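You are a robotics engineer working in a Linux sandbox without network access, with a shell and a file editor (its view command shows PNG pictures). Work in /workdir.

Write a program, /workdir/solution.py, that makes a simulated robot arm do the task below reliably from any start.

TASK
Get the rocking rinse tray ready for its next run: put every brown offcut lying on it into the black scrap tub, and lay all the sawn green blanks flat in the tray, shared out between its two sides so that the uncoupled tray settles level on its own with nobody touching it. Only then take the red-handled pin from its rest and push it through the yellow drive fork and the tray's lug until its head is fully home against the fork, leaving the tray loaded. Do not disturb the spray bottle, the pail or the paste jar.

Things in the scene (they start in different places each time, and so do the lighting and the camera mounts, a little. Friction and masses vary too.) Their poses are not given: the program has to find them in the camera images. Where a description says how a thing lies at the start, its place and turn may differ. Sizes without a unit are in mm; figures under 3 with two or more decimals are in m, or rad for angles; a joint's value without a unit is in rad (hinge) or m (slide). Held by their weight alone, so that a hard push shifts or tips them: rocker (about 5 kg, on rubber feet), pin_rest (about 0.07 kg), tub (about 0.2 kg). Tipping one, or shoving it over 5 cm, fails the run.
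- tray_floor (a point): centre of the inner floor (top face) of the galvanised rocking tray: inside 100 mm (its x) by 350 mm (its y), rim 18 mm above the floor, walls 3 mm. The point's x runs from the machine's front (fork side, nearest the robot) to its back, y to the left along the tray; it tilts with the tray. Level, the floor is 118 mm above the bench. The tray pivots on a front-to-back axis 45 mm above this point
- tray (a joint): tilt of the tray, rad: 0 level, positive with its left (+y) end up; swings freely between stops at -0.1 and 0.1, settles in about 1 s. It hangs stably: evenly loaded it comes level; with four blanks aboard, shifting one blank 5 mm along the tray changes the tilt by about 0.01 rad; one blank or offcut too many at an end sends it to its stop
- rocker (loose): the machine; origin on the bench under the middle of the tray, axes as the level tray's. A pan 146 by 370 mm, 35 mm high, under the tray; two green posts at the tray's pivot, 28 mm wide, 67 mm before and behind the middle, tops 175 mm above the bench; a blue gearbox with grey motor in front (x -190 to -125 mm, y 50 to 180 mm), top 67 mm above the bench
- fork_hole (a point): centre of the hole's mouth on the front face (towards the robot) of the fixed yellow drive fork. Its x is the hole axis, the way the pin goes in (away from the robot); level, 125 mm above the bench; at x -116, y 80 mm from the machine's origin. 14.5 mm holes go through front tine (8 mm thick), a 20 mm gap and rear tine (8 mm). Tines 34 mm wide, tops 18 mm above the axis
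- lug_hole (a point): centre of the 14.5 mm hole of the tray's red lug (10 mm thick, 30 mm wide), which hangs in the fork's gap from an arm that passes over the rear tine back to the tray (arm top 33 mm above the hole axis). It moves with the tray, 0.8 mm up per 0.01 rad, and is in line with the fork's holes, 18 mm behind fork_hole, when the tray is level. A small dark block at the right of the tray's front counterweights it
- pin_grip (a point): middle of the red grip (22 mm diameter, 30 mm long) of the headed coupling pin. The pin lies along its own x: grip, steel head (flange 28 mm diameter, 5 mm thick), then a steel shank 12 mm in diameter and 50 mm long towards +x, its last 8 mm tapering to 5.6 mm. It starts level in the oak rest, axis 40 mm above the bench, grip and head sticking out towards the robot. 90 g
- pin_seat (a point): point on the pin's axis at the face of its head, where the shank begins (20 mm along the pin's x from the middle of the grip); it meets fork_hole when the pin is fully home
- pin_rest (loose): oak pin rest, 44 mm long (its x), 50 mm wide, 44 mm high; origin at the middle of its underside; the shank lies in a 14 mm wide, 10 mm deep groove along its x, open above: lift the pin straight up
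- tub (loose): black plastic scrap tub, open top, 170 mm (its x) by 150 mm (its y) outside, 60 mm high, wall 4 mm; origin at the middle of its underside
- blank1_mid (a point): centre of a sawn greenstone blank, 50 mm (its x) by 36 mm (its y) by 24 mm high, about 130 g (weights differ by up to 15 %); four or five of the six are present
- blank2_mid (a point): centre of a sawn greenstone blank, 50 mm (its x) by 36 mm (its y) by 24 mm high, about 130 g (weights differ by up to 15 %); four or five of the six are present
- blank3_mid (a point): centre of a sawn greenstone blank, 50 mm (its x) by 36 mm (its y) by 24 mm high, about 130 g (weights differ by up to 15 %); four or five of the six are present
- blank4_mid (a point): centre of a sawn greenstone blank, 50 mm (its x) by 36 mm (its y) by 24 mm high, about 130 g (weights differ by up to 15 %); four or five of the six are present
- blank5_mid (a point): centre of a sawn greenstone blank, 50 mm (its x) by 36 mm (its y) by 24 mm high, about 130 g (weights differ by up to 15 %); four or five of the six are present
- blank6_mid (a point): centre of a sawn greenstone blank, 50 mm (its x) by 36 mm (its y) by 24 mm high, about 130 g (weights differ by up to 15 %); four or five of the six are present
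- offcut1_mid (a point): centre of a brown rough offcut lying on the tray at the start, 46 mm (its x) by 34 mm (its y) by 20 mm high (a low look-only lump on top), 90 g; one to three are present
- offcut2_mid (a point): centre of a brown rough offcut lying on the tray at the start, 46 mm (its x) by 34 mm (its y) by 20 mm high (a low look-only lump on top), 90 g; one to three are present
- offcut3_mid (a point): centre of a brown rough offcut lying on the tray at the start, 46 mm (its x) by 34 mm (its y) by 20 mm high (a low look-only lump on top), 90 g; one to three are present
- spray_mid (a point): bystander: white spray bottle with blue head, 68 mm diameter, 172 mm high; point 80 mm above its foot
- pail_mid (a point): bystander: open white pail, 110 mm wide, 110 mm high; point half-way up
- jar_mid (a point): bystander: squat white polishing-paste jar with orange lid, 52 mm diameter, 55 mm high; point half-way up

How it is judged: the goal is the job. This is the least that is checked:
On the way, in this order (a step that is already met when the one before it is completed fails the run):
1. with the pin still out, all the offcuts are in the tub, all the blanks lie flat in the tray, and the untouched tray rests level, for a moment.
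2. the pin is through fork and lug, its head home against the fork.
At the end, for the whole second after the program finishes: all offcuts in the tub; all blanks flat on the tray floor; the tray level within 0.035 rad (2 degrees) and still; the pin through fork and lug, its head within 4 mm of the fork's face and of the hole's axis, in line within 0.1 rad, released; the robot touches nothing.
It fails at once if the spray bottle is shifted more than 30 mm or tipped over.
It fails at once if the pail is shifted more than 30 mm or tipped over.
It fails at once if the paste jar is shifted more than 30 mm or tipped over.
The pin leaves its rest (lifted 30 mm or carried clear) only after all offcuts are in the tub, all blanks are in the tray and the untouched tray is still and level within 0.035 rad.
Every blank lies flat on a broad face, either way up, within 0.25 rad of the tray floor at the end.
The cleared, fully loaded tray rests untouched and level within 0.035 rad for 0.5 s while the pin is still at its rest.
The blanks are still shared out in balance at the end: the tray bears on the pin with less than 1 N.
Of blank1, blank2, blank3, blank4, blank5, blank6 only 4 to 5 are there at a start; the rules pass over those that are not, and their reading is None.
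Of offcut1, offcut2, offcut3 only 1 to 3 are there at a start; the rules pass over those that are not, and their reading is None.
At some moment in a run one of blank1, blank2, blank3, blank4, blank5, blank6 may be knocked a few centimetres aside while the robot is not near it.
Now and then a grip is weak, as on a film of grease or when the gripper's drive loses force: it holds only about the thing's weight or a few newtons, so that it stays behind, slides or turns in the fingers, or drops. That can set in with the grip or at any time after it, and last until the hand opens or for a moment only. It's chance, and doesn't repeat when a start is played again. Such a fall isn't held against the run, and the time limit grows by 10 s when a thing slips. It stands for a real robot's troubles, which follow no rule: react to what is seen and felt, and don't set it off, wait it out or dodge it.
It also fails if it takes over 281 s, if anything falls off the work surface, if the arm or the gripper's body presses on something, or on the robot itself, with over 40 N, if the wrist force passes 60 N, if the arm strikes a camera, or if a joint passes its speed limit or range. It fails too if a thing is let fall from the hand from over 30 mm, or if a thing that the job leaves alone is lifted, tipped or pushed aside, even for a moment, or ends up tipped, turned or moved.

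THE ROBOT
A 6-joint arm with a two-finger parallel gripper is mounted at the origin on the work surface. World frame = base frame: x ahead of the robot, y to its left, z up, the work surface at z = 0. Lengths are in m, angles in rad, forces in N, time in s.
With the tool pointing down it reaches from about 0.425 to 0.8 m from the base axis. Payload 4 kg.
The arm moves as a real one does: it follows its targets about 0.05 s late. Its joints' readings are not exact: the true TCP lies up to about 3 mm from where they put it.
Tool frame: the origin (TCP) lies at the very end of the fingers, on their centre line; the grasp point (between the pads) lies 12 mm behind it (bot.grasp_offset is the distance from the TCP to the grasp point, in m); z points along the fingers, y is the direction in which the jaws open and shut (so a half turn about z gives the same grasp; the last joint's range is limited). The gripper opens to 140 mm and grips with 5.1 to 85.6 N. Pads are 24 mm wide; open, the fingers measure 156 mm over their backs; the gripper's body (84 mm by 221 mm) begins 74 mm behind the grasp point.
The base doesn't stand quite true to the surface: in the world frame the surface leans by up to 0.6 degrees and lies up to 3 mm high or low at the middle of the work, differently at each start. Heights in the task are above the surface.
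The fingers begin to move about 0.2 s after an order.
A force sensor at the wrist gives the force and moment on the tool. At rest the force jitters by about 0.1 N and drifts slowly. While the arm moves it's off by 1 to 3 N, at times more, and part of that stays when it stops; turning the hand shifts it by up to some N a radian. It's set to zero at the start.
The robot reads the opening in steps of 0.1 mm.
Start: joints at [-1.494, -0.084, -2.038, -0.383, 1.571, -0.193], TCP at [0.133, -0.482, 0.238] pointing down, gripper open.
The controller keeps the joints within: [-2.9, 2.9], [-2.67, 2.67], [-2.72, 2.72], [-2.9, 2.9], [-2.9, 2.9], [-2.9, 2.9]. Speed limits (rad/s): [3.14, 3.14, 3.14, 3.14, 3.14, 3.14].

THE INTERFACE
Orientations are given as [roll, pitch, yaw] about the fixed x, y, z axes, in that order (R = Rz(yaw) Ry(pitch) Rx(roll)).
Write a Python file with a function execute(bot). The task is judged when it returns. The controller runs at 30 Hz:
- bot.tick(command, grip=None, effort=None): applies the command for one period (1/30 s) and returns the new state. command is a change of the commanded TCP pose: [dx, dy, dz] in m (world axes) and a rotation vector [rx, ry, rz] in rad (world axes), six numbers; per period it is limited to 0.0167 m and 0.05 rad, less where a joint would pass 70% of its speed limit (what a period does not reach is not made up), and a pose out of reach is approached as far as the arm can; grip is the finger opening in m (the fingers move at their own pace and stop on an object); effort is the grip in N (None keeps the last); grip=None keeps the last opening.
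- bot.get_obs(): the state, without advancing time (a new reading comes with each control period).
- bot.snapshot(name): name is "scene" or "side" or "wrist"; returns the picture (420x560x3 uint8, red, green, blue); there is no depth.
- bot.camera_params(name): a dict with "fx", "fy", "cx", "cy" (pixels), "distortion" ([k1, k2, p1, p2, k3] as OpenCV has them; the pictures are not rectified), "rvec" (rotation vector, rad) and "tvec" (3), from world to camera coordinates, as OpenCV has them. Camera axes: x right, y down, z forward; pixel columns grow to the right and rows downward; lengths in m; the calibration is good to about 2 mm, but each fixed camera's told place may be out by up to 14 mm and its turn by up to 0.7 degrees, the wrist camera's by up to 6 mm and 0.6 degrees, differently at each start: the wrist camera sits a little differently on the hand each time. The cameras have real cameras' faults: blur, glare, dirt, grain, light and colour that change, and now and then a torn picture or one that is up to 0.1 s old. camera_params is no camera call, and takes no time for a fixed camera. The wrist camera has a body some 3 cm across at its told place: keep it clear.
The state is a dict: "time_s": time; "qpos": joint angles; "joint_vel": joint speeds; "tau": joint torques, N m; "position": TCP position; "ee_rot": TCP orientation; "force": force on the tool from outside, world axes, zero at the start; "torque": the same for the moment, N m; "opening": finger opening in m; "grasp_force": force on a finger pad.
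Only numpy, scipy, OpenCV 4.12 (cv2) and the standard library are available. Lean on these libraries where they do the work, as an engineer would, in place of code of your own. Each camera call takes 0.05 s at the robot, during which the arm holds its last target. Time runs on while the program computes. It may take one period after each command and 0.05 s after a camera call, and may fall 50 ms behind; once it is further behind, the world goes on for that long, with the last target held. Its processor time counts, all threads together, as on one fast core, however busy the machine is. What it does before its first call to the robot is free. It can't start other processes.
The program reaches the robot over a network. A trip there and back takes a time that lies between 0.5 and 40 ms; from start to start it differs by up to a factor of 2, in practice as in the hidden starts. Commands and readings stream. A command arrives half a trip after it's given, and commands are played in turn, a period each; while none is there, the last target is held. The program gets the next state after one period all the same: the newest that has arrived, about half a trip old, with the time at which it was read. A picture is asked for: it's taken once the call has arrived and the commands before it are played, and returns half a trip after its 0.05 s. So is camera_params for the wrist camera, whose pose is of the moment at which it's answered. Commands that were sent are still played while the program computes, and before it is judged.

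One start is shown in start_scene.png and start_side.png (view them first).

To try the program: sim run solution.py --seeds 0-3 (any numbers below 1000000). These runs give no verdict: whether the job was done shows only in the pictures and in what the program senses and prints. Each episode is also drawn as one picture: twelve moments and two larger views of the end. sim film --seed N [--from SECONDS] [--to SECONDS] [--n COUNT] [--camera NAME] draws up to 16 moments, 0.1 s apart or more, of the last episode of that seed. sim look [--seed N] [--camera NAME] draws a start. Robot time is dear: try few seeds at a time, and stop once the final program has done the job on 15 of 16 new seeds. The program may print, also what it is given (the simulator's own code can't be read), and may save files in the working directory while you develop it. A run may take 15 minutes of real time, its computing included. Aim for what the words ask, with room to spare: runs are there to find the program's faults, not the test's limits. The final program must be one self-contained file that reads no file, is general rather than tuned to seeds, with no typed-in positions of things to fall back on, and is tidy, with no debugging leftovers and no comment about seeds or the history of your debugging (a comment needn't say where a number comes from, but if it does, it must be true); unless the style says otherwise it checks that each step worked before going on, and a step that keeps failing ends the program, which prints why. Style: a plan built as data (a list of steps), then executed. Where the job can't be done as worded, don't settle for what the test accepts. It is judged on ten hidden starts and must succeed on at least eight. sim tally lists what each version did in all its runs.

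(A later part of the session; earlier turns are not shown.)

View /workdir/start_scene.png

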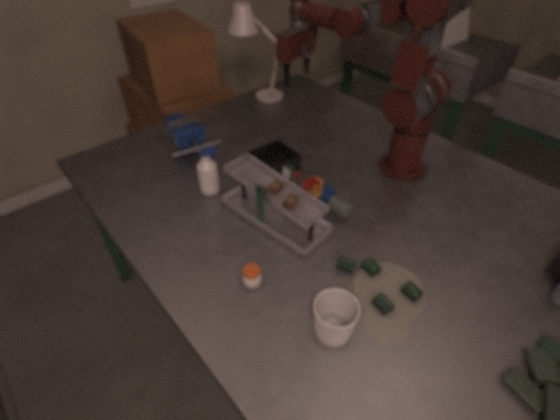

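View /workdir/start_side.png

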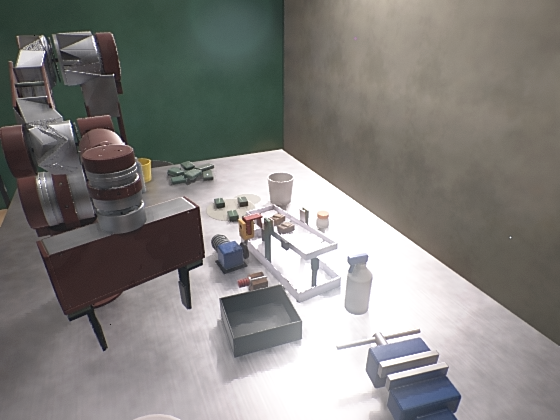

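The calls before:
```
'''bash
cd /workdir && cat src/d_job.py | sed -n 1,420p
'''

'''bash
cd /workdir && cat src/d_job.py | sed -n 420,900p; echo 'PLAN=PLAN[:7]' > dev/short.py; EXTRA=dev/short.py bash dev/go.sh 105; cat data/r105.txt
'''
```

```text
# ---------------------------------------------------------------- the job

CLEAR_HEIGHT, CARRY_HEIGHT = 0.195, 0.215  # of the fingertips, empty and loaded
LEVEL_ENOUGH = 0.007
PIN_OPENING, STAND_OFF = 42 * MM, -54 * MM
TILT_PER_METRE = 2.0  # of shifting one blank along the tray
# Where the blanks go along the tray: the lever arms of the two sides cancel. The left side is filled
# first, which keeps that end down on its stop and out of the hand's way over the remaining blanks.
PLACES = {4: np.array([120, 66, -66, -120]) * MM, 5: np.array([125, 73, 20, -83, -135]) * MM}
QUARTER_TURNS = np.arange(4) * np.pi / 2
LEANS = (0, -0.2, 0.2, -0.35, 0.35, -0.5, 0.5, -0.7, 0.7)  # about the line between the pads
# Wide views, each as the hand's distance from the base and its bearing.
BLANK_VIEWS = (((0.62, 0.45), (0.46, 0.68)), ((0.55, 0.85), (0.48, 0.42)), ((0.46, 0.95), (0.66, 0.6)))
SWEEP = ((0.49, -0.3), (0.49, 0.15), (0.49, 0.6), (0.49, 1.0), (0.68, 0.55), (0.7, 0.0), (0.68, -0.5), (0.49, -0.8))

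Grasp = namedtuple("Grasp", "hold width opening")  # hold: the tool's pose in the frame of the thing


def apart(point, other):
    return norm((point - other)[:2])


def nearest(blocks, point, limit):
    close = [block for block in blocks if apart(origin(block.pose), point) < limit]
    return min(close, key=lambda block: apart(origin(block.pose), point), default=None)


class Job:
    """What is known about the scene, and the actions and checks that the plan is made of."""

    def __init__(self, bot):
        self.bot, self.arm = bot, Arm(bot)
        self.camera = Camera(bot.camera_params("wrist"), self.arm.pose)
        self.to_fingertips = frame(z=bot.grasp_offset)
        self.wide_views = []
        self.machine, self.tilt, self.calibrated, self.tub = None, 0.0, False, None
        self.bystanders = {}  # obstacle points by name
        self.rest = self.jar = None
        self.on_tray = {"offcut": [], "blank": []}
        self.on_bench = {"offcut": [], "blank": []}
        self.in_tub, self.binned, self.offcut_count = [], 0, 0
        self.blank_count, self.places = min(PLACES), None  # the count is of those known for certain
        self.blank_spots, self.bench_checked, self.trims = [], False, 0
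        self.failed_picks, self.picked_from, self.lost_at = [], None, None
        self.pin_spot = self.pin_hold = None
        self.pin_untouched, self.pin_missed, self.pin_gap = True, False, None
        self.tries = Counter()

    def vary(self, options):
        """The next of the options in turn, so that a second try is not the same as the first."""
        self.tries[options] += 1
        return options[(self.tries[options] - 1) % len(options)]

    # ------------------------------------------------------------ looking

    def look(self, margin=5 * MM):
        pictures = [self.bot.snapshot("wrist") for _ in range(3)]
        self.arm.wait(PERIOD)
        return View(self.camera, np.sort(pictures, axis=0)[1], self.arm.pose, self.arm.opening, margin)

    def look_at(self, point, distance, yaw=None, lean=0.0):
        """A view with the point above the fingers in the picture, leaning as nearly as asked as reach allows."""
        for change in (0, -0.1, 0.1, -0.2, 0.2, -0.3, 0.3, -0.45):
            turned = frame(yaw=heading(point) if yaw is None else yaw, pitch=-lean - change) @ DOWN
            tool = frame(*point - apply(turned @ self.camera.mount, distance * np.array([0, -0.17, 1]))) @ turned
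            if reachable(tool):
                return self.look_from(tool)
        raise Setback("the camera cannot be brought there")

    def look_from(self, tool):
        open_above = np.inf if self.arm.held_width else CLEAR_HEIGHT - 20 * MM
        self.arm.travel(raised(tool, max(0.0, CLEAR_HEIGHT - tool[Z, 3])), CLEAR_HEIGHT, open_above)
        return self.look()

    def look_down_on(self, point, aside=0.0):
        """A view from about overhead, as close as the hand can get while it stays above everything."""
        return self.look_at(apply(frame(*point, yaw=heading(point)), (0, aside, 0)), 0.375 - point[Z], heading(point))

    def look_wide(self, radius, azimuth):
        return self.look_from(frame(yaw=azimuth) @ frame(x=radius, z=0.38, pitch=-0.26) @ DOWN)

    def searching_views(self):
        """Views of the place where something was last lost, and then of the whole bench."""
        if self.lost_at is not None:
            spot, self.lost_at = self.lost_at, None
            yield self.look_wide(np.clip(norm(spot[:2]) - 0.1, 0.47, 0.66), heading(spot))
        for _ in SWEEP:
            yield self.look_wide(*self.vary(SWEEP))

    def tray_view(self):
        """From a little in front, because from overhead the pan's edges fall on the tray's."""
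        return self.look_at(apply(self.machine, (-30 * MM, 0, 138 * MM)), 0.33, heading(self.machine[:, X]), 0.2)

    def look_at_tray(self, kind, steady=0.01, extra=0):
        """Measure the tray's tilt once it has stopped swinging, and find the blocks of a kind on it.

        As many blocks as before, and the extra ones, are expected: glare may hide one from the usual view.
        """
        view, tilts = self.tray_view(), []
        for _ in range(8):
            tilt, support = measure_tilt(view, self.machine)
            tilts += [np.clip(tilt, -TILT_STOP, TILT_STOP)] if support > 0.25 else []
            if len(tilts) > 1 and abs(tilts[-1] - tilts[-2]) < steady:
                break
            view = self.look()
        else:
            raise Setback("the tray cannot be seen at rest")
        self.tilt = np.mean(tilts[-2:])
        blocks = find_blocks(view, kind, self.tray_support)
        for side in (0.1, -0.1):
            if len(blocks) < len(self.on_tray[kind]) + extra:
                view = self.look_down_on(apply(self.tray, (0, side, 0)))
                blocks += [block for block in find_blocks(view, kind, self.tray_support)
                           if view.sees(block.corners) and not nearest(blocks, origin(block.pose), 25 * MM)]
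        self.on_tray[kind] = [block if block.flat else self.second_look(block, kind) for block in blocks]

    def second_look(self, block, kind):
        """A block on the tray seen afresh from overhead, where its postures cannot be confused."""
        spot = origin(block.pose)
        seen = find_blocks(self.look_down_on(spot), kind, self.tray_support)
        return nearest(seen, spot, 25 * MM) or block

    @property
    def tray(self):
        return tray_pose(self.machine, self.tilt)

    @property
    def bench(self):
        """The plane of the bench, with its axes along the world's."""
        return self.machine @ frame(yaw=-heading(self.machine[:, X]))

    def tray_support(self, view, pixel):
        return self.tray if within(view, pixel, self.tray @ frame(z=15 * MM), TRAY_HALF - 3 * MM) else None

    def tub_support(self, view, pixel):
        return raised(self.tub, TUB_FLOOR) if within(view, pixel, raised(self.tub, 20 * MM), TUB_HALF) else None

    def bench_support(self, view, pixel):
        point = view.on_plane(pixel, self.bench)
        hidden = within(view, pixel, self.tray @ frame(z=18 * MM), TRAY_HALF + 3 * MM)
        on_machine = within(view, pixel, raised(self.machine, 35 * MM), (73 * MM, 185 * MM))
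        if hidden or on_machine or self.tub_support(view, pixel) is not None or norm(point[:2]) > 0.78:
            return None
        return self.bench

    def small_things(self):
        return [(solid, pose) for solid, pose in ((PIN_REST, self.rest), (JAR, self.jar)) if pose is not None]

    def obstacles(self, but=None):
        """Points on everything known, but for the block or solid given."""
        blocks = [*self.in_tub, *chain(*self.on_tray.values(), *self.on_bench.values())]
        bodies = machine_bodies(self.machine, self.tilt) + [(TUB, self.tub)]
        bodies += [([solid], pose) for solid, pose in self.small_things() if solid is not but]
        if self.pin_untouched:
            bodies.append((PIN, self.rest @ PIN_IN_REST))
        bodies += [([block.solid], block.pose) for block in blocks if block is not but]
        return np.vstack([outline_points(*body) for body in bodies] + list(self.bystanders.values()))

    # ------------------------------------------------------------ getting to know the scene

    def survey(self):
        """Wide views of the right and the middle of the bench, and a first fix on the machine."""
        shift = self.vary((0.0, 0.15, -0.15))
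        self.wide_views = [self.look_wide(0.49, -0.7), self.look_wide(0.65, -0.45), self.look_wide(0.56, shift)]
        machine, tilt, support = find_machine(self.wide_views[-1])
        if support > 0.3:
            self.machine, self.tilt = machine, tilt

    def calibrate(self):
        """View the machine with the hand turned different ways, which shows up errors in the camera's mount."""
        views = self.wide_views[-1:]
        for ahead, distance, turn, lean in ((-30 * MM, 0.36, -1.0, 0.2), (-60 * MM, 0.33, -2.2, -0.1)):
            point = apply(self.machine, (ahead, 0, 138 * MM))
            views.append(self.look_at(point, distance, heading(point) + turn, lean))
        views.append(self.tray_view())
        self.machine, self.tilt, support = fit_mount(views, self.machine, self.tilt)
        self.calibrated = support > 0.35
        self.wide_views = views[1:] + self.wide_views

    def locate_tub(self):
        """Find the tub and the spray bottle beside it; note the jar in passing."""
        extra = self.vary((None, (0.52, -0.9), (0.6, -0.6)))
        views = [self.look_wide(*extra)] if extra else self.wide_views[-3:-1]
        tub, score = max((find_tub(view, self.bench) for view in views), key=lambda found: found[1])
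        if score > 0.45:
            self.tub = tub
        for view in self.wide_views + views:
            for name, points in find_blue_things(view, self.machine):
                self.bystanders[name] = points
            if self.jar is None:
                self.jar = find_jar(view, self.bench)

    def locate_pin_rest(self):
        best = 0.3
        for view in chain(self.wide_views, self.searching_views()):
            if self.spot_pin(view) is not None:
                rest, support = fit_pin_rest(view, self.pin_spot, self.bench)
                if support > best:
                    self.rest, best = rest, support
            if self.rest is not None and view not in self.wide_views[:-1]:
                self.pin_spot = origin(self.rest @ PIN_IN_REST)
                return

    def count_offcuts(self):
        self.on_tray["offcut"] = max((find_blocks(view, "offcut", self.tray_support) for view in self.wide_views[:2]),
                                     key=len)
        self.look_at_tray("offcut", extra=int(not self.on_tray["offcut"]))
        self.offcut_count = len(self.on_tray["offcut"])

    def note_bench_blocks(self, view, kind):
        """Bring the list of blocks on the bench up to date with those that a view shows whole."""
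        lookalikes = self.small_things() + [(solid, self.machine) for solid in FORK + POSTS]
        seen = [block for block in find_blocks(view, kind, self.bench_support, lookalikes) if view.sees(block.corners)]
        newcomers = [block for block in seen if not nearest(self.on_bench[kind], origin(block.pose), 25 * MM)]

        def superseded(block):
            knocked_aside = view.sees(block.corners) and nearest(newcomers, origin(block.pose), 0.1)
            return knocked_aside or nearest(seen, origin(block.pose), 25 * MM)

        self.on_bench[kind] = seen + [block for block in self.on_bench[kind] if not superseded(block)]
        if kind == "blank":
            certain = sum(block.score > 0.75 for block in seen) + len(self.on_tray[kind])
            self.blank_count = int(np.clip(certain, self.blank_count, max(PLACES)))
        return seen

    def locate_blanks(self):
        """Look the bench over from two places, as glare can hide a blank from one."""
        views = [self.look_wide(*stand) for stand in self.vary(BLANK_VIEWS)]
        for view in views:
            self.note_bench_blocks(view, "blank")
        rim, score = max((find_pail(view, self.bench) for view in views), key=lambda found: found[1])
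        if score > 0.52:
            self.bystanders.setdefault("pail", column_points(rim, PAIL_RADIUS + 5 * MM))
        self.blank_spots += [origin(blank.pose) for blank in self.on_bench["blank"]]
        count = len(self.on_bench["blank"]) + len(self.on_tray["blank"])
        self.places = PLACES.get(min(count, max(PLACES)), self.places)

    # ------------------------------------------------------------ handling blocks

    def grasps(self, block, turns=QUARTER_TURNS):
        """The ways to grip a block that the hand has room for, each with its merit, best first."""
        obstacles, options = self.obstacles(but=block), []
        for turn, lean, height in product(turns, LEANS, (0, 6 * MM)):
            width = block.size[:2] @ np.abs([np.sin(turn), np.cos(turn)])
            lowest = max(block.size[Z] - 10 * MM, 16 * MM + 7 * MM * abs(lean)) - block.size[Z] / 2
            hold = frame(z=lowest + height, pitch=lean, yaw=turn) @ DOWN @ self.to_fingertips
            tool = block.pose @ hold
            if not reachable(tool):
                continue
            failures = sum(apart(origin(tool), origin(other)) < 15 * MM and tool[:, Z] @ other[:, Z] > 0.97
                           and abs(tool[:, Y] @ other[:, Y]) > 0.97 for other in self.failed_picks)
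            for play in (20 * MM, 9 * MM):
                room = min(clearance(tool, width + play, obstacles), play / 2)
                if room > 1 * MM:
                    merit = (room - height / 2) / MM - 8 * abs(lean) - wrist_turn(tool) - 8 * failures
                    options.append((Grasp(hold, width, width + play), merit - 3 * abs(np.sin(2 * turn))))
                if room > 4.5 * MM:
                    break
        return sorted(options, key=lambda option: -option[1])

    def overhung(self, block):
        """Whether something stands in the way of lifting a block straight up."""
        points = apply(inv(block.pose), self.obstacles(but=block))
        return bool(((np.abs(points[:, :2]) < block.size[:2] / 2).all(1) & (points[:, Z] > 50 * MM)).any())

    def pull_clear(self, block):
        """Slide a hemmed-in block to more room: gripped at any angle that fits, or else under the fingertips."""
        obstacles = self.obstacles(but=block)
        beside = obstacles[apply(inv(block.pose), obstacles)[:, Z] > -5 * MM]

        def room(shift):
            return norm((beside - origin(block.pose) - shift)[:, :2], axis=1).min()

        shifts = [length * (block.pose @ frame(yaw=way))[:3, X]
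                  for length, way in product((15 * MM, 35 * MM, 60 * MM), np.arange(0, 2 * np.pi, np.pi / 8))]
        shifts = [shift for shift in shifts if min(room(shift / 3), room(shift * 2 / 3)) >= min(room(0), 40 * MM)]
        shifts = sorted(shifts, key=room, reverse=True)[:12]

        def passable(tool, opening, shift):
            path = (frame(*shift * share) @ tool for share in (0, 0.5, 1))
            return all(reachable(pose) and clearance(pose, opening, obstacles) > 1 * MM for pose in path)

        grasps = self.grasps(block, np.arange(0, 2 * np.pi, np.pi / 10))[:12]
        for shift, (grasp, _) in product(shifts, grasps):
            if passable(block.pose @ grasp.hold, grasp.opening, shift):
                self.pick(block.pose, grasp, effort=10.0, tolerance=grasp.width - 18 * MM)
                self.arm.feel(raised(frame(*shift) @ self.arm.target, 2 * MM), 0.04, 6.0)
                self.let_go()
                block.pose[:3, 3] += shift
                return
        touches = [block.pose @ frame(z=block.size[Z] / 2, pitch=lean, yaw=turn) @ frame(x=-12 * MM * np.sign(lean))
                   @ DOWN for lean, turn in product(LEANS, np.arange(0, 2 * np.pi, np.pi / 6))]
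        touches = [tool for tool in touches if reachable(tool) and clearance(tool, 0.0, obstacles) > 2 * MM]
        for shift, tool in product(shifts, touches[:12]):
            if passable(tool, 0.0, shift):
                self.arm.open(1 * MM)
                self.arm.travel(raised(tool, 25 * MM), CLEAR_HEIGHT)
                self.arm.feel(raised(tool, 5 * MM), 0.02, 5.0)
                self.arm.stroke(shift)
                block.pose[:3, 3] += shift
                return
        raise Setback("there is no room for the fingers")

    def pick(self, pose, grasp, effort=20.0, tolerance=4 * MM):
        """Grip the thing at a pose, without lifting it yet."""
        tool = pose @ grasp.hold
        self.arm.spread(grasp.opening)
        self.arm.wait(0.2)
        self.failed_picks.append(tool)  # until it has worked
        self.arm.travel(raised(tool, 27 * MM), CLEAR_HEIGHT)
        if self.arm.feel(tool, 0.03, 6.0) and self.arm.pose[Z, 3] > tool[Z, 3] + 4 * MM:
            raise Setback("the fingers met something on the way down")
        self.arm.close_on(grasp.width, effort, tolerance)
        self.picked_from = self.failed_picks.pop()

    def lower_to(self, tool, guarded=20 * MM):
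        """Carry what is held to a pose, feeling the last of the way down; says whether it landed early."""
        self.arm.travel(raised(tool, guarded), CARRY_HEIGHT)
        return self.arm.feel(tool, 0.03, 5.0)

    def let_go(self):
        self.picked_from = self.pin_hold = None
        self.arm.open(self.arm.opening + 8 * MM)

    def rise(self):
        self.arm.glide(raised(self.arm.target, max(0.0, CLEAR_HEIGHT - self.arm.target[Z, 3])))

    def forget(self, block):
        for known in (*self.on_tray.values(), *self.on_bench.values()):
            known[:] = [other for other in known if other is not block]

    def next_on_bench(self, kind):
        """The next block to fetch from the bench, freshly seen; searches the bench if none is known."""
        if not self.on_bench[kind] and not any(self.note_bench_blocks(view, kind) for view in self.searching_views()):
            self.look_at_tray(kind, extra=1)
            raise Setback(f"one {kind} is nowhere to be seen")
        known = max(self.on_bench[kind], key=self.elbow_room)
        spot = origin(known.pose)

        def views():
            yield self.look_down_on(spot)
            if known.seen_from is not None:
                yield self.look_from(known.seen_from)
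            yield self.look_down_on(spot, self.vary((0.12, -0.12)))

        for view in views():
            seen = self.note_bench_blocks(view, kind)
            if all(block is not known for block in self.on_bench[kind]):
                return nearest(seen, spot, np.inf)
        self.forget(known)
        raise Setback(f"the {kind} is no longer where it was seen")

    def elbow_room(self, block):
        return norm((self.obstacles(but=block) - origin(block.pose))[:, :2], axis=1).min()

    def parking_pose(self, hold, opening, turns=QUARTER_TURNS, but=None):
        """The roomiest of the places on the bench where blanks lay, and the tool's pose for a hold over it."""
        obstacles = self.obstacles(but)
        for spot in sorted(self.blank_spots, key=lambda spot: -norm((obstacles - spot)[:, :2], axis=1).min()):
            place = self.bench @ frame(*apply(inv(self.bench), spot)[:2], yaw=heading(spot))
            tools = [tool for tool in (place @ frame(yaw=turn) @ hold for turn in turns)
                     if reachable(tool) and clearance(tool, opening, obstacles) > 10 * MM]
            if tools:
                return place, min(tools, key=wrist_turn)
        raise Setback("there is nowhere to put it down")

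    def make_safe(self):
        """After a setback: put back a block that is still held, note where one was lost, and get clear."""
        self.arm.settle()
        if not self.arm.held_width:
            if self.picked_from is not None:
                self.lost_at = origin(self.arm.pose)
            self.picked_from = self.pin_hold = None
        elif self.pin_hold is None:
            self.lower_to(self.picked_from, 40 * MM)
            self.let_go()
        self.rise()

    # ------------------------------------------------------------ offcuts

    def bin_offcut(self):
        offcuts = self.on_tray["offcut"]
        offcut = max(offcuts, key=self.elbow_room) if offcuts else self.next_on_bench("offcut")
        grasps = self.grasps(offcut)
        if not grasps or self.overhung(offcut):
            self.pull_clear(offcut)
            return
        obstacles = self.obstacles(but=offcut)

        def merit(pose, grasp):
            tool = pose @ grasp.hold
            room = clearance(tool, grasp.width + 8 * MM, obstacles) if reachable(tool) else 0.0
            walls = (TUB_HALF - np.abs(apply(inv(self.tub) @ pose, offcut.solid.corners)[:, :2])).min()
            others = min([apart(origin(pose), origin(other.pose)) - 50 * MM for other in self.in_tub] + [10 * MM])
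            if room < 3 * MM or walls < 8 * MM:
                return -np.inf
            return (min(room, walls, 20 * MM) + others) / MM - wrist_turn(tool)

        height = TUB_FLOOR + offcut.size[Z] / 2 + 4 * MM
        spots = [self.tub @ frame(x * MM, y * MM, height, yaw=turn)
                 for x, y, turn in product((-38, 0, 38), (-31, 0, 31), QUARTER_TURNS)]
        for grasp, _ in grasps[:10]:
            merits = [merit(spot, grasp) for spot in spots]
            if max(merits) > -np.inf:
                break
        else:
            raise Setback("there is no room for the hand over the tub")
        self.pick(offcut.pose, grasp)
        self.forget(offcut)
        self.lower_to(spots[np.argmax(merits)] @ grasp.hold)
        self.binned += 1
        self.let_go()
        self.look_in_tub()

    def look_in_tub(self):
        self.in_tub = find_blocks(self.look_down_on(origin(self.tub)), "offcut", self.tub_support)
        self.binned = max(self.binned, min(len(self.in_tub), self.offcut_count - len(self.on_tray["offcut"])))

    def offcuts_binned(self):
        self.look_at_tray("offcut", steady=0.002)
```

```text
        self.look_at_tray("offcut", steady=0.002)
        if self.binned + len(self.on_tray["offcut"]) < self.offcut_count:
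            self.look_in_tub()
        return not self.on_tray["offcut"] and self.binned >= self.offcut_count

    def set_level(self):
        """The empty tray hangs level, and shows the machine's roll better than the machine's own edges do."""
        if abs(self.tilt) > 0.03:
            self.look_at_tray("offcut", steady=0.002)
        if abs(self.tilt) > 0.03:
            raise Setback("the emptied tray does not hang level")
        self.machine, self.tilt = self.tray @ frame(z=-FLOOR_HEIGHT), 0.0

    # ------------------------------------------------------------ blanks

    def along_tray(self, block):
        return apply(inv(self.tray), origin(block.pose))[Y]

    def sits_at(self, blank, place):
        local = inv(self.tray) @ blank.pose
        return blank.flat and apart(origin(local), (0, place, 0)) < 12 * MM and abs(local[Y, X]) < 0.2

    def stray_blanks(self):
        return [blank for blank in self.on_tray["blank"]
                if not any(self.sits_at(blank, place) for places in PLACES.values() for place in places)]

    def expected_tilt(self, added):
        """The tilt the tray will settle at when the given lever arm of one blank is added to its load."""
        load = sum(map(self.along_tray, self.on_tray["blank"]))
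        free_tilt = self.tilt if abs(self.tilt) < 0.9 * TILT_STOP else -TILT_PER_METRE * load
        return np.clip(free_tilt - TILT_PER_METRE * added, -TILT_STOP, TILT_STOP)

    def load_blank(self):
        strays = self.stray_blanks()
        blank = max(strays, key=self.elbow_room) if strays else self.next_on_bench("blank")
        grasps = [option for option in self.grasps(blank) if option[0].width > 30 * MM]
        if not grasps or self.overhung(blank):
            self.pull_clear(blank)
        elif blank.flat:
            self.lay_in_tray(blank, grasps, from_tray=bool(strays))
        else:
            self.topple(blank, grasps)

    def lay_in_tray(self, blank, grasps, from_tray):
        others = [self.along_tray(other) for other in self.on_tray["blank"] if other is not blank]
        places = max(self.places, PLACES[self.blank_count], key=len)
        place = max(places, key=lambda y: min([abs(y - other) for other in others] + [40 * MM]))
        lever = self.along_tray(blank) if from_tray else 0.0
        before, after = self.expected_tilt(-lever) if from_tray else self.tilt, self.expected_tilt(place - lever)
        obstacles = self.obstacles(but=blank)

        def laid(hold, tilt, gap=0.0):
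            return tray_pose(self.machine, tilt) @ frame(y=place, z=blank.size[Z] / 2 + gap) @ hold

        options = []
        for (grasp, merit), turn in product(grasps[:12], (0, np.pi)):
            hold = frame(yaw=turn) @ grasp.hold
            tool = laid(hold, self.tilt)
            if reachable(tool):
                room = min(clearance(tool, grasp.width + 8 * MM, obstacles), 5 * MM)
                swing = abs(coordinates(tool)[YAW] - coordinates(blank.pose @ grasp.hold)[YAW])
                options.append((merit + 2 * room / MM - 20 * (room < 1 * MM) - swing - wrist_turn(tool), grasp, hold))
        if not options:
            raise Setback("no grip on the blank can be brought to the tray")
        _, grasp, hold = max(options, key=lambda option: option[0])
        self.pick(blank.pose, grasp)
        self.forget(blank)
        # The blank takes the tray down with it, so that nothing drops when the fingers open.
        if not self.lower_to(laid(hold, before, 3 * MM)):
            self.arm.feel(laid(hold, after, 1.5 * MM), 0.02, 5.0)
        self.let_go()
        self.on_tray["blank"].append(Block(laid(frame(), after), blank.solid))

    def topple(self, blank, grasps):
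        """Lay a standing blank flat: set it on the bench leaning well past its balance, and let it go."""
        tip = 1.0
        landing = (blank.size[Z] * np.cos(tip) + blank.size[Y] * np.sin(tip)) / 2 + 3 * MM
        grasp = max(grasps, key=lambda option: option[1] - 40 * abs(np.arccos(-option[0].hold[Z, Z]) - tip / 2))[0]
        hold = min((frame(z=landing, roll=roll) @ grasp.hold for roll in (tip, -tip)), key=lambda hold: hold[Z, Z])
        place, tool = self.parking_pose(hold, grasp.opening, but=blank)
        self.pick(blank.pose, grasp)
        self.forget(blank)
        self.lower_to(tool)
        self.let_go()
        self.on_bench["blank"].append(Block(raised(place, 12 * MM), POSTURES["blank"][0]))

    def blanks_loaded(self):
        self.look_at_tray("blank")
        loaded = len(self.on_tray["blank"])
        if self.stray_blanks() or loaded < self.blank_count:
            return False
        if loaded < max(PLACES) and not self.on_bench["blank"] and not self.bench_checked:
            self.bench_checked = True
            self.locate_blanks()
        return loaded == max(PLACES) or not self.on_bench["blank"]

    def trim(self):
        """Slide the blank with the most room towards the high end, by as much as the tilt calls for."""
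        self.trims += 1
        way = np.sign(self.tilt)
        blanks = sorted(self.on_tray["blank"], key=lambda blank: way * self.along_tray(blank))
        places = np.array([way * self.along_tray(blank) for blank in blanks])
        limits = np.append(places[1:] - 41 * MM, TRAY_HALF[Y] - 23 * MM)
        limits = np.where(places < 0, np.minimum(limits, -19 * MM), limits)  # each stays on its own side
        chosen = (limits - places).argmax()
        shift = way * min(abs(self.tilt) / TILT_PER_METRE, (limits - places)[chosen])
        blank = blanks[chosen]
        across = [grasp for grasp, _ in self.grasps(blank)
                  if abs((blank.pose @ grasp.hold)[:, Y] @ self.tray[:, X]) > 0.7]
        if not across:
            raise Setback("there is no room for the fingers")
        self.pick(blank.pose, across[0])
        moved = tray_pose(self.machine, self.tilt - TILT_PER_METRE * shift) @ frame(y=shift) @ inv(self.tray)
        self.arm.feel(moved @ self.arm.target, 0.03, 6.0)
        self.let_go()

    def tray_level(self):
        self.look_at_tray("blank", steady=0.002)
        blanks = self.on_tray["blank"]
        if len(blanks) < self.blank_count or not all(blank.flat for blank in blanks):
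            raise Setback("not all the blanks are seen lying flat in the tray")
        return abs(self.tilt) < LEVEL_ENOUGH * (1 if self.trims < 3 else 2)

    # ------------------------------------------------------------ the pin

    def grip_patches(self, view):
        """The red patches of a view other than the tray's lug."""
        lug = view.silhouette(apply(self.tray, np.vstack([part.corners for part in LUG])))
        return [patch for patch in view.patches("red", 0.2, 120)
                if cv2.pointPolygonTest(lug, tuple(patch.mean(0)), True) < -4]

    def spot_pin(self, view):
        plane = raised(self.bench, PIN_REST_HEIGHT)
        for patch in self.grip_patches(view):
            pose, length, _ = view.footprint(patch, plane)
            if 15 * MM < length < 55 * MM and norm(origin(pose)[:2]) > 0.25:
                self.pin_spot = origin(pose)
                return patch
        return None

    def measure_pin(self):
        """The pin's pose, from views to either side of it."""
        if self.pin_spot is None and all(self.spot_pin(view) is None for view in self.searching_views()):
            raise Setback("the pin is nowhere to be seen")
        spot, self.pin_spot = self.pin_spot, None
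        sightings = []
        for aside in (0.09, -0.09, 0.0, -0.17, 0.17):
            view = self.look_down_on(spot, aside)
            patch = self.spot_pin(view)
            sightings += [] if patch is None else [(view, patch)]
            if len(sightings) > 1:
                pin, support = fit_pin(*zip(*sightings[-2:]), self.bench)
                if support > 0.3:
                    return pin
        self.pin_spot = None
        raise Setback("the pin cannot be made out")

    def pin_at(self, depth):
        """The pin's pose on the fork's axis, with its head the given distance past the fork's face."""
        return self.machine @ FORK_HOLE @ frame(x=depth - PIN_SEAT)

    def in_fork(self, pin):
        tip = apply(inv(self.machine @ FORK_HOLE) @ pin, (PIN_TIP, 0, 0))
        return tip[X] > 5 * MM and norm(tip[1:]) < 12 * MM

    def take_pin(self):
        pin = self.measure_pin()
        self.pin_untouched = False
        height = (inv(self.bench) @ pin)[Z, 3]
        obstacles, options = self.obstacles(but=PIN_REST if height > 30 * MM else None), []
        for lean, turn in product((0, -0.15, 0.15, -0.3, 0.3, -0.5, 0.5), (0, np.pi)):
            # The pads sit close behind the head, which then cannot slide back or tip far between them.
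            hold = frame(x=1.5 * MM - 14 * MM * abs(lean), pitch=lean, yaw=turn) @ DOWN @ self.to_fingertips
            room = clearance(pin @ hold, PIN_OPENING, obstacles)
            if room > 1 * MM and reachable(pin @ hold):
                options.append((min(room, 6 * MM) / MM - 15 * abs(lean) + 20 * self.suits_fork(hold), hold))
        if not options:
            raise Setback("the pin lies where it cannot be gripped")
        hold = max(options, key=lambda option: option[0])[1]
        self.pick(pin, Grasp(hold, 22 * MM, PIN_OPENING), effort=60.0)
        self.pin_hold, self.pin_spot = hold, None
        if not self.in_fork(pin):
            self.arm.glide(raised(self.arm.target, 25 * MM), speed=0.06)

    def suits_fork(self, hold):
        return reachable(self.pin_at(STAND_OFF - 12 * MM) @ hold)

    def check_hold(self):
        """See how the pin sits in the fingers; if it has turned or slid, move the hand to make up for that."""
        expected = self.arm.pose @ inv(self.pin_hold)
        pin, support = fit_held_pin(self.look(margin=-3.5 * MM), expected)
        shift = inv(expected) @ pin
        if support > 0.25 and norm(apply(shift, (PIN_TIP, 0, 0))[1:]) > 1 * MM:
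            self.pin_hold = inv(shift) @ self.pin_hold
            if not reachable(expected @ self.pin_hold):
                self.lay_pin_down()
                raise Setback("the pin turned in the fingers")
            self.arm.glide(expected @ self.pin_hold)
            self.arm.settle()

    def push_pin(self, depth):
        """Advance the pin from a depth until it stalls, yielding to side forces; gives the depth reached."""
        at_rest, give, stalled = self.arm.wait(0.2), np.zeros(2), 0
        for _ in range(round(9 / PERIOD)):
            force = (self.arm.force - at_rest) @ self.machine[:3, :3]
            pressure = force[1:] - np.clip(force[1:], -2, 2)
            give = np.clip(give + np.clip(0.03 * MM * pressure, -0.2 * MM, 0.2 * MM), -5 * MM, 5 * MM)
            pace = 0.02 if -41 * MM < depth < -4 * MM else 0.008
            depth += pace * PERIOD * np.clip(1 + force[X] / 10, -1, 1)
            stalled = stalled + 1 if force[X] < -6 else max(stalled - 1, 0)
            self.arm.step(self.pin_at(depth) @ frame(0, *give) @ self.pin_hold)
            if stalled > (6 if depth > -3 * MM else 30) or depth > 8 * MM:
                break
        return (inv(self.pin_at(0)) @ self.arm.pose @ inv(self.pin_hold))[X, 3], stalled > 0

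    def back_off(self, distance):
        self.arm.glide(frame(*-distance * self.machine[:3, X]) @ self.arm.target, speed=0.08)

    def insert_pin(self):
        if self.pin_hold is None:
            if self.pin_missed and not self.tray_level():
                self.trim()
                return
            self.pin_missed = False
            self.take_pin()
        pin = self.arm.pose @ inv(self.pin_hold)
        if self.in_fork(pin):
            start = (inv(self.pin_at(0)) @ pin)[X, 3]
            self.arm.glide(self.pin_at(start) @ self.pin_hold)
        elif not self.suits_fork(self.pin_hold):
            self.lay_pin_down()
            raise Setback("the pin needs a better grip")
        else:
            start = STAND_OFF
            self.arm.travel(self.pin_at(start - 12 * MM) @ self.pin_hold, CARRY_HEIGHT)
            self.check_hold()
            self.arm.feel(self.pin_at(start) @ self.pin_hold, 0.02, 5.0)
        reached, stalled = self.push_pin(start)
        if stalled and reached > -20 * MM:
            self.arm.open(PIN_OPENING)
            self.back_off(8 * MM)
            self.picked_from = self.pin_hold = None
            return
        self.back_off(reached - STAND_OFF + 12 * MM)
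        self.pin_missed = True
        self.lay_pin_down()
        raise Setback("the pin missed the hole")

    def lay_pin_down(self):
        """Put the pin on the bench, to grip it afresh."""
        turns = (0, np.pi / 2, -np.pi / 2)  # never pointing at the robot, which the last joint cannot follow
        place, tool = self.parking_pose(frame(z=20 * MM) @ self.pin_hold, PIN_OPENING, turns)
        self.arm.travel(raised(tool, 70 * MM), CARRY_HEIGHT + 40 * MM)
        self.arm.effort = 10.0  # lets a pin that hangs askew turn level as it lands
        self.arm.feel(tool, 0.03, 8.0)
        self.pin_spot = origin(place)
        self.let_go()

    def pin_home(self):
        if self.pin_hold is not None:
            return False
        home = self.pin_at(0)
        view = self.look_at(origin(home), 0.25, heading(home[:, X]))
        for patch in self.grip_patches(view):
            short = -apply(inv(home), view.on_plane(patch.mean(0), home))
            if abs(short[Y]) < 8 * MM and -10 * MM < short[X] < 50 * MM:
                pin, support = fit_pose([view], PIN[:1], self.pin_at(-short[X]), {X: 3 * MM, Y: 2 * MM, YAW: 0.05})
                self.pin_spot, self.pin_gap = origin(pin), norm(origin(inv(home) @ pin))
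                return support > 0.3 and self.pin_gap < 2.5 * MM
        return False

    def tray_ready(self):
        self.look_at_tray("blank", steady=0.002)
        return sum(blank.flat for blank in self.on_tray["blank"]) >= self.blank_count and abs(self.tilt) < 0.03


# ---------------------------------------------------------------- the plan

Step = namedtuple("Step", "name action done tries check_first", defaults=[False])

PLAN = [  # each action is repeated until its check holds, at most `tries` times
    Step("find the machine", Job.survey, lambda job: job.machine is not None, 3),
    Step("calibrate the wrist camera", Job.calibrate, lambda job: job.calibrated, 2),
    Step("find the tub", Job.locate_tub, lambda job: job.tub is not None and "spray" in job.bystanders, 3),
    Step("find the pin in its rest", Job.locate_pin_rest, lambda job: job.rest is not None, 1),
    Step("count the offcuts", Job.count_offcuts, lambda job: job.offcut_count > 0, 3),
    Step("put the offcuts in the tub", Job.bin_offcut, Job.offcuts_binned, 8),
    Step("take the level from the empty tray", Job.set_level, lambda job: job.tilt == 0, 2),
    Step("find the blanks", Job.locate_blanks, lambda job: job.places is not None and "pail" in job.bystanders, 3),
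    Step("lay the blanks in the tray", Job.load_blank, Job.blanks_loaded, 12),
    Step("balance the tray", Job.trim, Job.tray_level, 7, check_first=True),
    Step("take the pin", Job.take_pin, lambda job: job.pin_hold is not None, 3),
    Step("push the pin home", Job.insert_pin, Job.pin_home, 6),
    Step("leave the tray loaded and level", Job.rise, Job.tray_ready, 2),
]


def attempt(part, job, step, setbacks):
    """Run a step's action or check; after a setback, report it and make the arm safe."""
    for call in (part, Job.make_safe, Job.make_safe):
        try:
            return call(job)
        except Setback as setback:
            setbacks.append(str(setback))
            print(f"{job.arm.state['time_s']:5.1f} s  {step.name}: {setback}")
    return None


def carry_out(step, job):
    """Work at one step; gives None once it is done, or else the reason why it is not."""
    setbacks = ["its check never held"]
    if step.check_first and attempt(step.done, job, step, setbacks):
        return None
    for _ in range(step.tries):
        attempt(step.action, job, step, setbacks)
        if attempt(step.done, job, step, setbacks):
            return None
    return setbacks[-1]


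def execute(bot):
    cv2.setNumThreads(1)
    job = Job(bot)
    for step in PLAN:
        reason = carry_out(step, job)
        if reason:
            print(f"Stopped: could not {step.name}: {reason}.")
            return
        print(f"{job.arm.state['time_s']:5.1f} s  {step.name}: done")
    print(f"Ready: {job.offcut_count} offcut(s) in the tub, {len(job.on_tray['blank'])} blanks in the tray, "
          f"tilt {job.tilt:+.3f} rad, pin {job.pin_gap / MM:.1f} mm from home.")
seed 105: ran (78.07 s, 2.73 s of it while the program computed)
  peaks (forces smoothed over 0.04 s; joint_speed as a share of its limit): {'wrist_N': 15.65, 'joint_speed': 0.71}
     18.6 s  find the pin in its rest: done
     23.6 s  put the offcuts in the tub: the fingers met something on the way down
     30.0 s  put the offcuts in the tub: the fingers met something on the way down
     36.8 s  put the offcuts in the tub: the fingers met something on the way down
     44.4 s  put the offcuts in the tub: the fingers met something on the way down
     51.7 s  put the offcuts in the tub: the fingers met something on the way down
     58.4 s  put the offcuts in the tub: the fingers met something on the way down
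     65.5 s  put the offcuts in the tub: the fingers met something on the way down
     73.1 s  put the offcuts in the tub: the fingers met something on the way down
    Stopped: could not put the offcuts in the tub: the fingers met something on the way down.
seed 105 drawn, picture: /workdir/pics/film_36_105.png
   6.6 v2 find_machine (array([ 0.6387,  0.0746, -0.0015,  0.    ,  0.    ,  0.0555]), 0.0979, 0.26)
  12.0 v5 find_machine (array([0.6366, 0.0743, 0.0049, 0.    , 0.    , 0.008 ]), -0.0041, 0.63)
  18.6 v8 fit_mount (array([ 0.6345,  0.0823, -0.0053,  0.0192,  0.0089,  0.0038]), 0.0116, 0.43)
  18.6 v8 find_tub (array([ 0.4898, -0.3042, -0.0114,  0.    ,  0.    ,  0.    ]), 0.77)
  18.6 v8 find_tub (array([ 0.4849, -0.3026, -0.0113,  0.    ,  0.    ,  0.    ]), 0.37)
  18.6 v8 fit_pin_rest (array([ 0.7467,  0.0541, -0.0074,  0.    ,  0.    ,  2.6226]), np.float64(0.07692307692307693))
  18.6 v8 fit_pin_rest (array([ 0.7487,  0.0672, -0.0074,  0.    ,  0.    ,  2.6416]), np.float64(0.11538461538461539))
  18.6 v8 fit_pin_rest (array([ 0.5047, -0.1421, -0.0083,  0.    ,  0.    ,  0.1301]), np.float64(0.4230769230769231))
  18.6 v8 fit_pin_rest (array([ 0.5054, -0.1648, -0.0081,  0.    ,  0.    , -0.4069]), np.float64(0.2692307692307692))
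  18.6 v8 fit_pin_rest (array([ 0.7478,  0.0029, -0.0073,  0.    ,  0.    , -2.0946]), np.float64(0.0))
  18.6 v8 fit_pin_rest (array([ 0.7405,  0.0513, -0.0074,  0.    ,  0.    ,  2.6308]), np.float64(0.11538461538461539))
  18.6 v8 find_blocks 636,77 y-3 h20 s0.93
  18.6 v8 find_blocks 637,79 y-1 h20 s0.90
  20.4 v9 measure_tilt [-0.0952  0.3915]
  20.7 v10 measure_tilt [-0.0953  0.3979]
  20.7 v10 find_blocks 636,76 y-0 h20 s0.91
  26.6 v11 measure_tilt [-0.0669  0.4491]
  26.9 v12 measure_tilt [-0.095   0.3746]
  27.1 v13 measure_tilt [-0.0947  0.3929]
  27.1 v13 find_blocks 636,76 y-0 h20 s0.91
  33.0 v14 measure_tilt [-0.0997  0.3943]
  33.2 v15 measure_tilt [-0.0992  0.3772]
  33.2 v15 find_blocks 636,76 y-0 h20 s0.93
  40.1 v16 measure_tilt [-0.0986  0.4429]
  40.3 v17 measure_tilt [-0.07    0.4596]
  40.6 v18 measure_tilt [-0.07    0.4571]
  40.6 v18 find_blocks 636,76 y-1 h20 s0.92
  47.7 v19 measure_tilt [-0.0997  0.3908]
  47.9 v20 measure_tilt [-0.0998  0.3723]
  47.9 v20 find_blocks 636,76 y-0 h20 s0.89
  55.2 v21 measure_tilt [-0.0923  0.4021]
  55.4 v22 measure_tilt [-0.0925  0.4035]
  55.4 v22 find_blocks 637,76 y-0 h20 s0.91
  61.4 v23 measure_tilt [-0.0946  0.4099]
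  61.6 v24 measure_tilt [-0.0945  0.383 ]
  61.6 v24 find_blocks 637,76 y-0 h20 s0.90
  69.0 v25 measure_tilt [-0.0965  0.3944]
  69.3 v26 measure_tilt [-0.0975  0.395 ]
  69.3 v26 find_blocks 636,76 y-0 h20 s0.92
  76.4 v27 measure_tilt [-0.0912  0.3957]
  76.6 v28 measure_tilt [-0.0915  0.3905]
  76.6 v28 find_blocks 636,76 y-0 h20 s0.94
```

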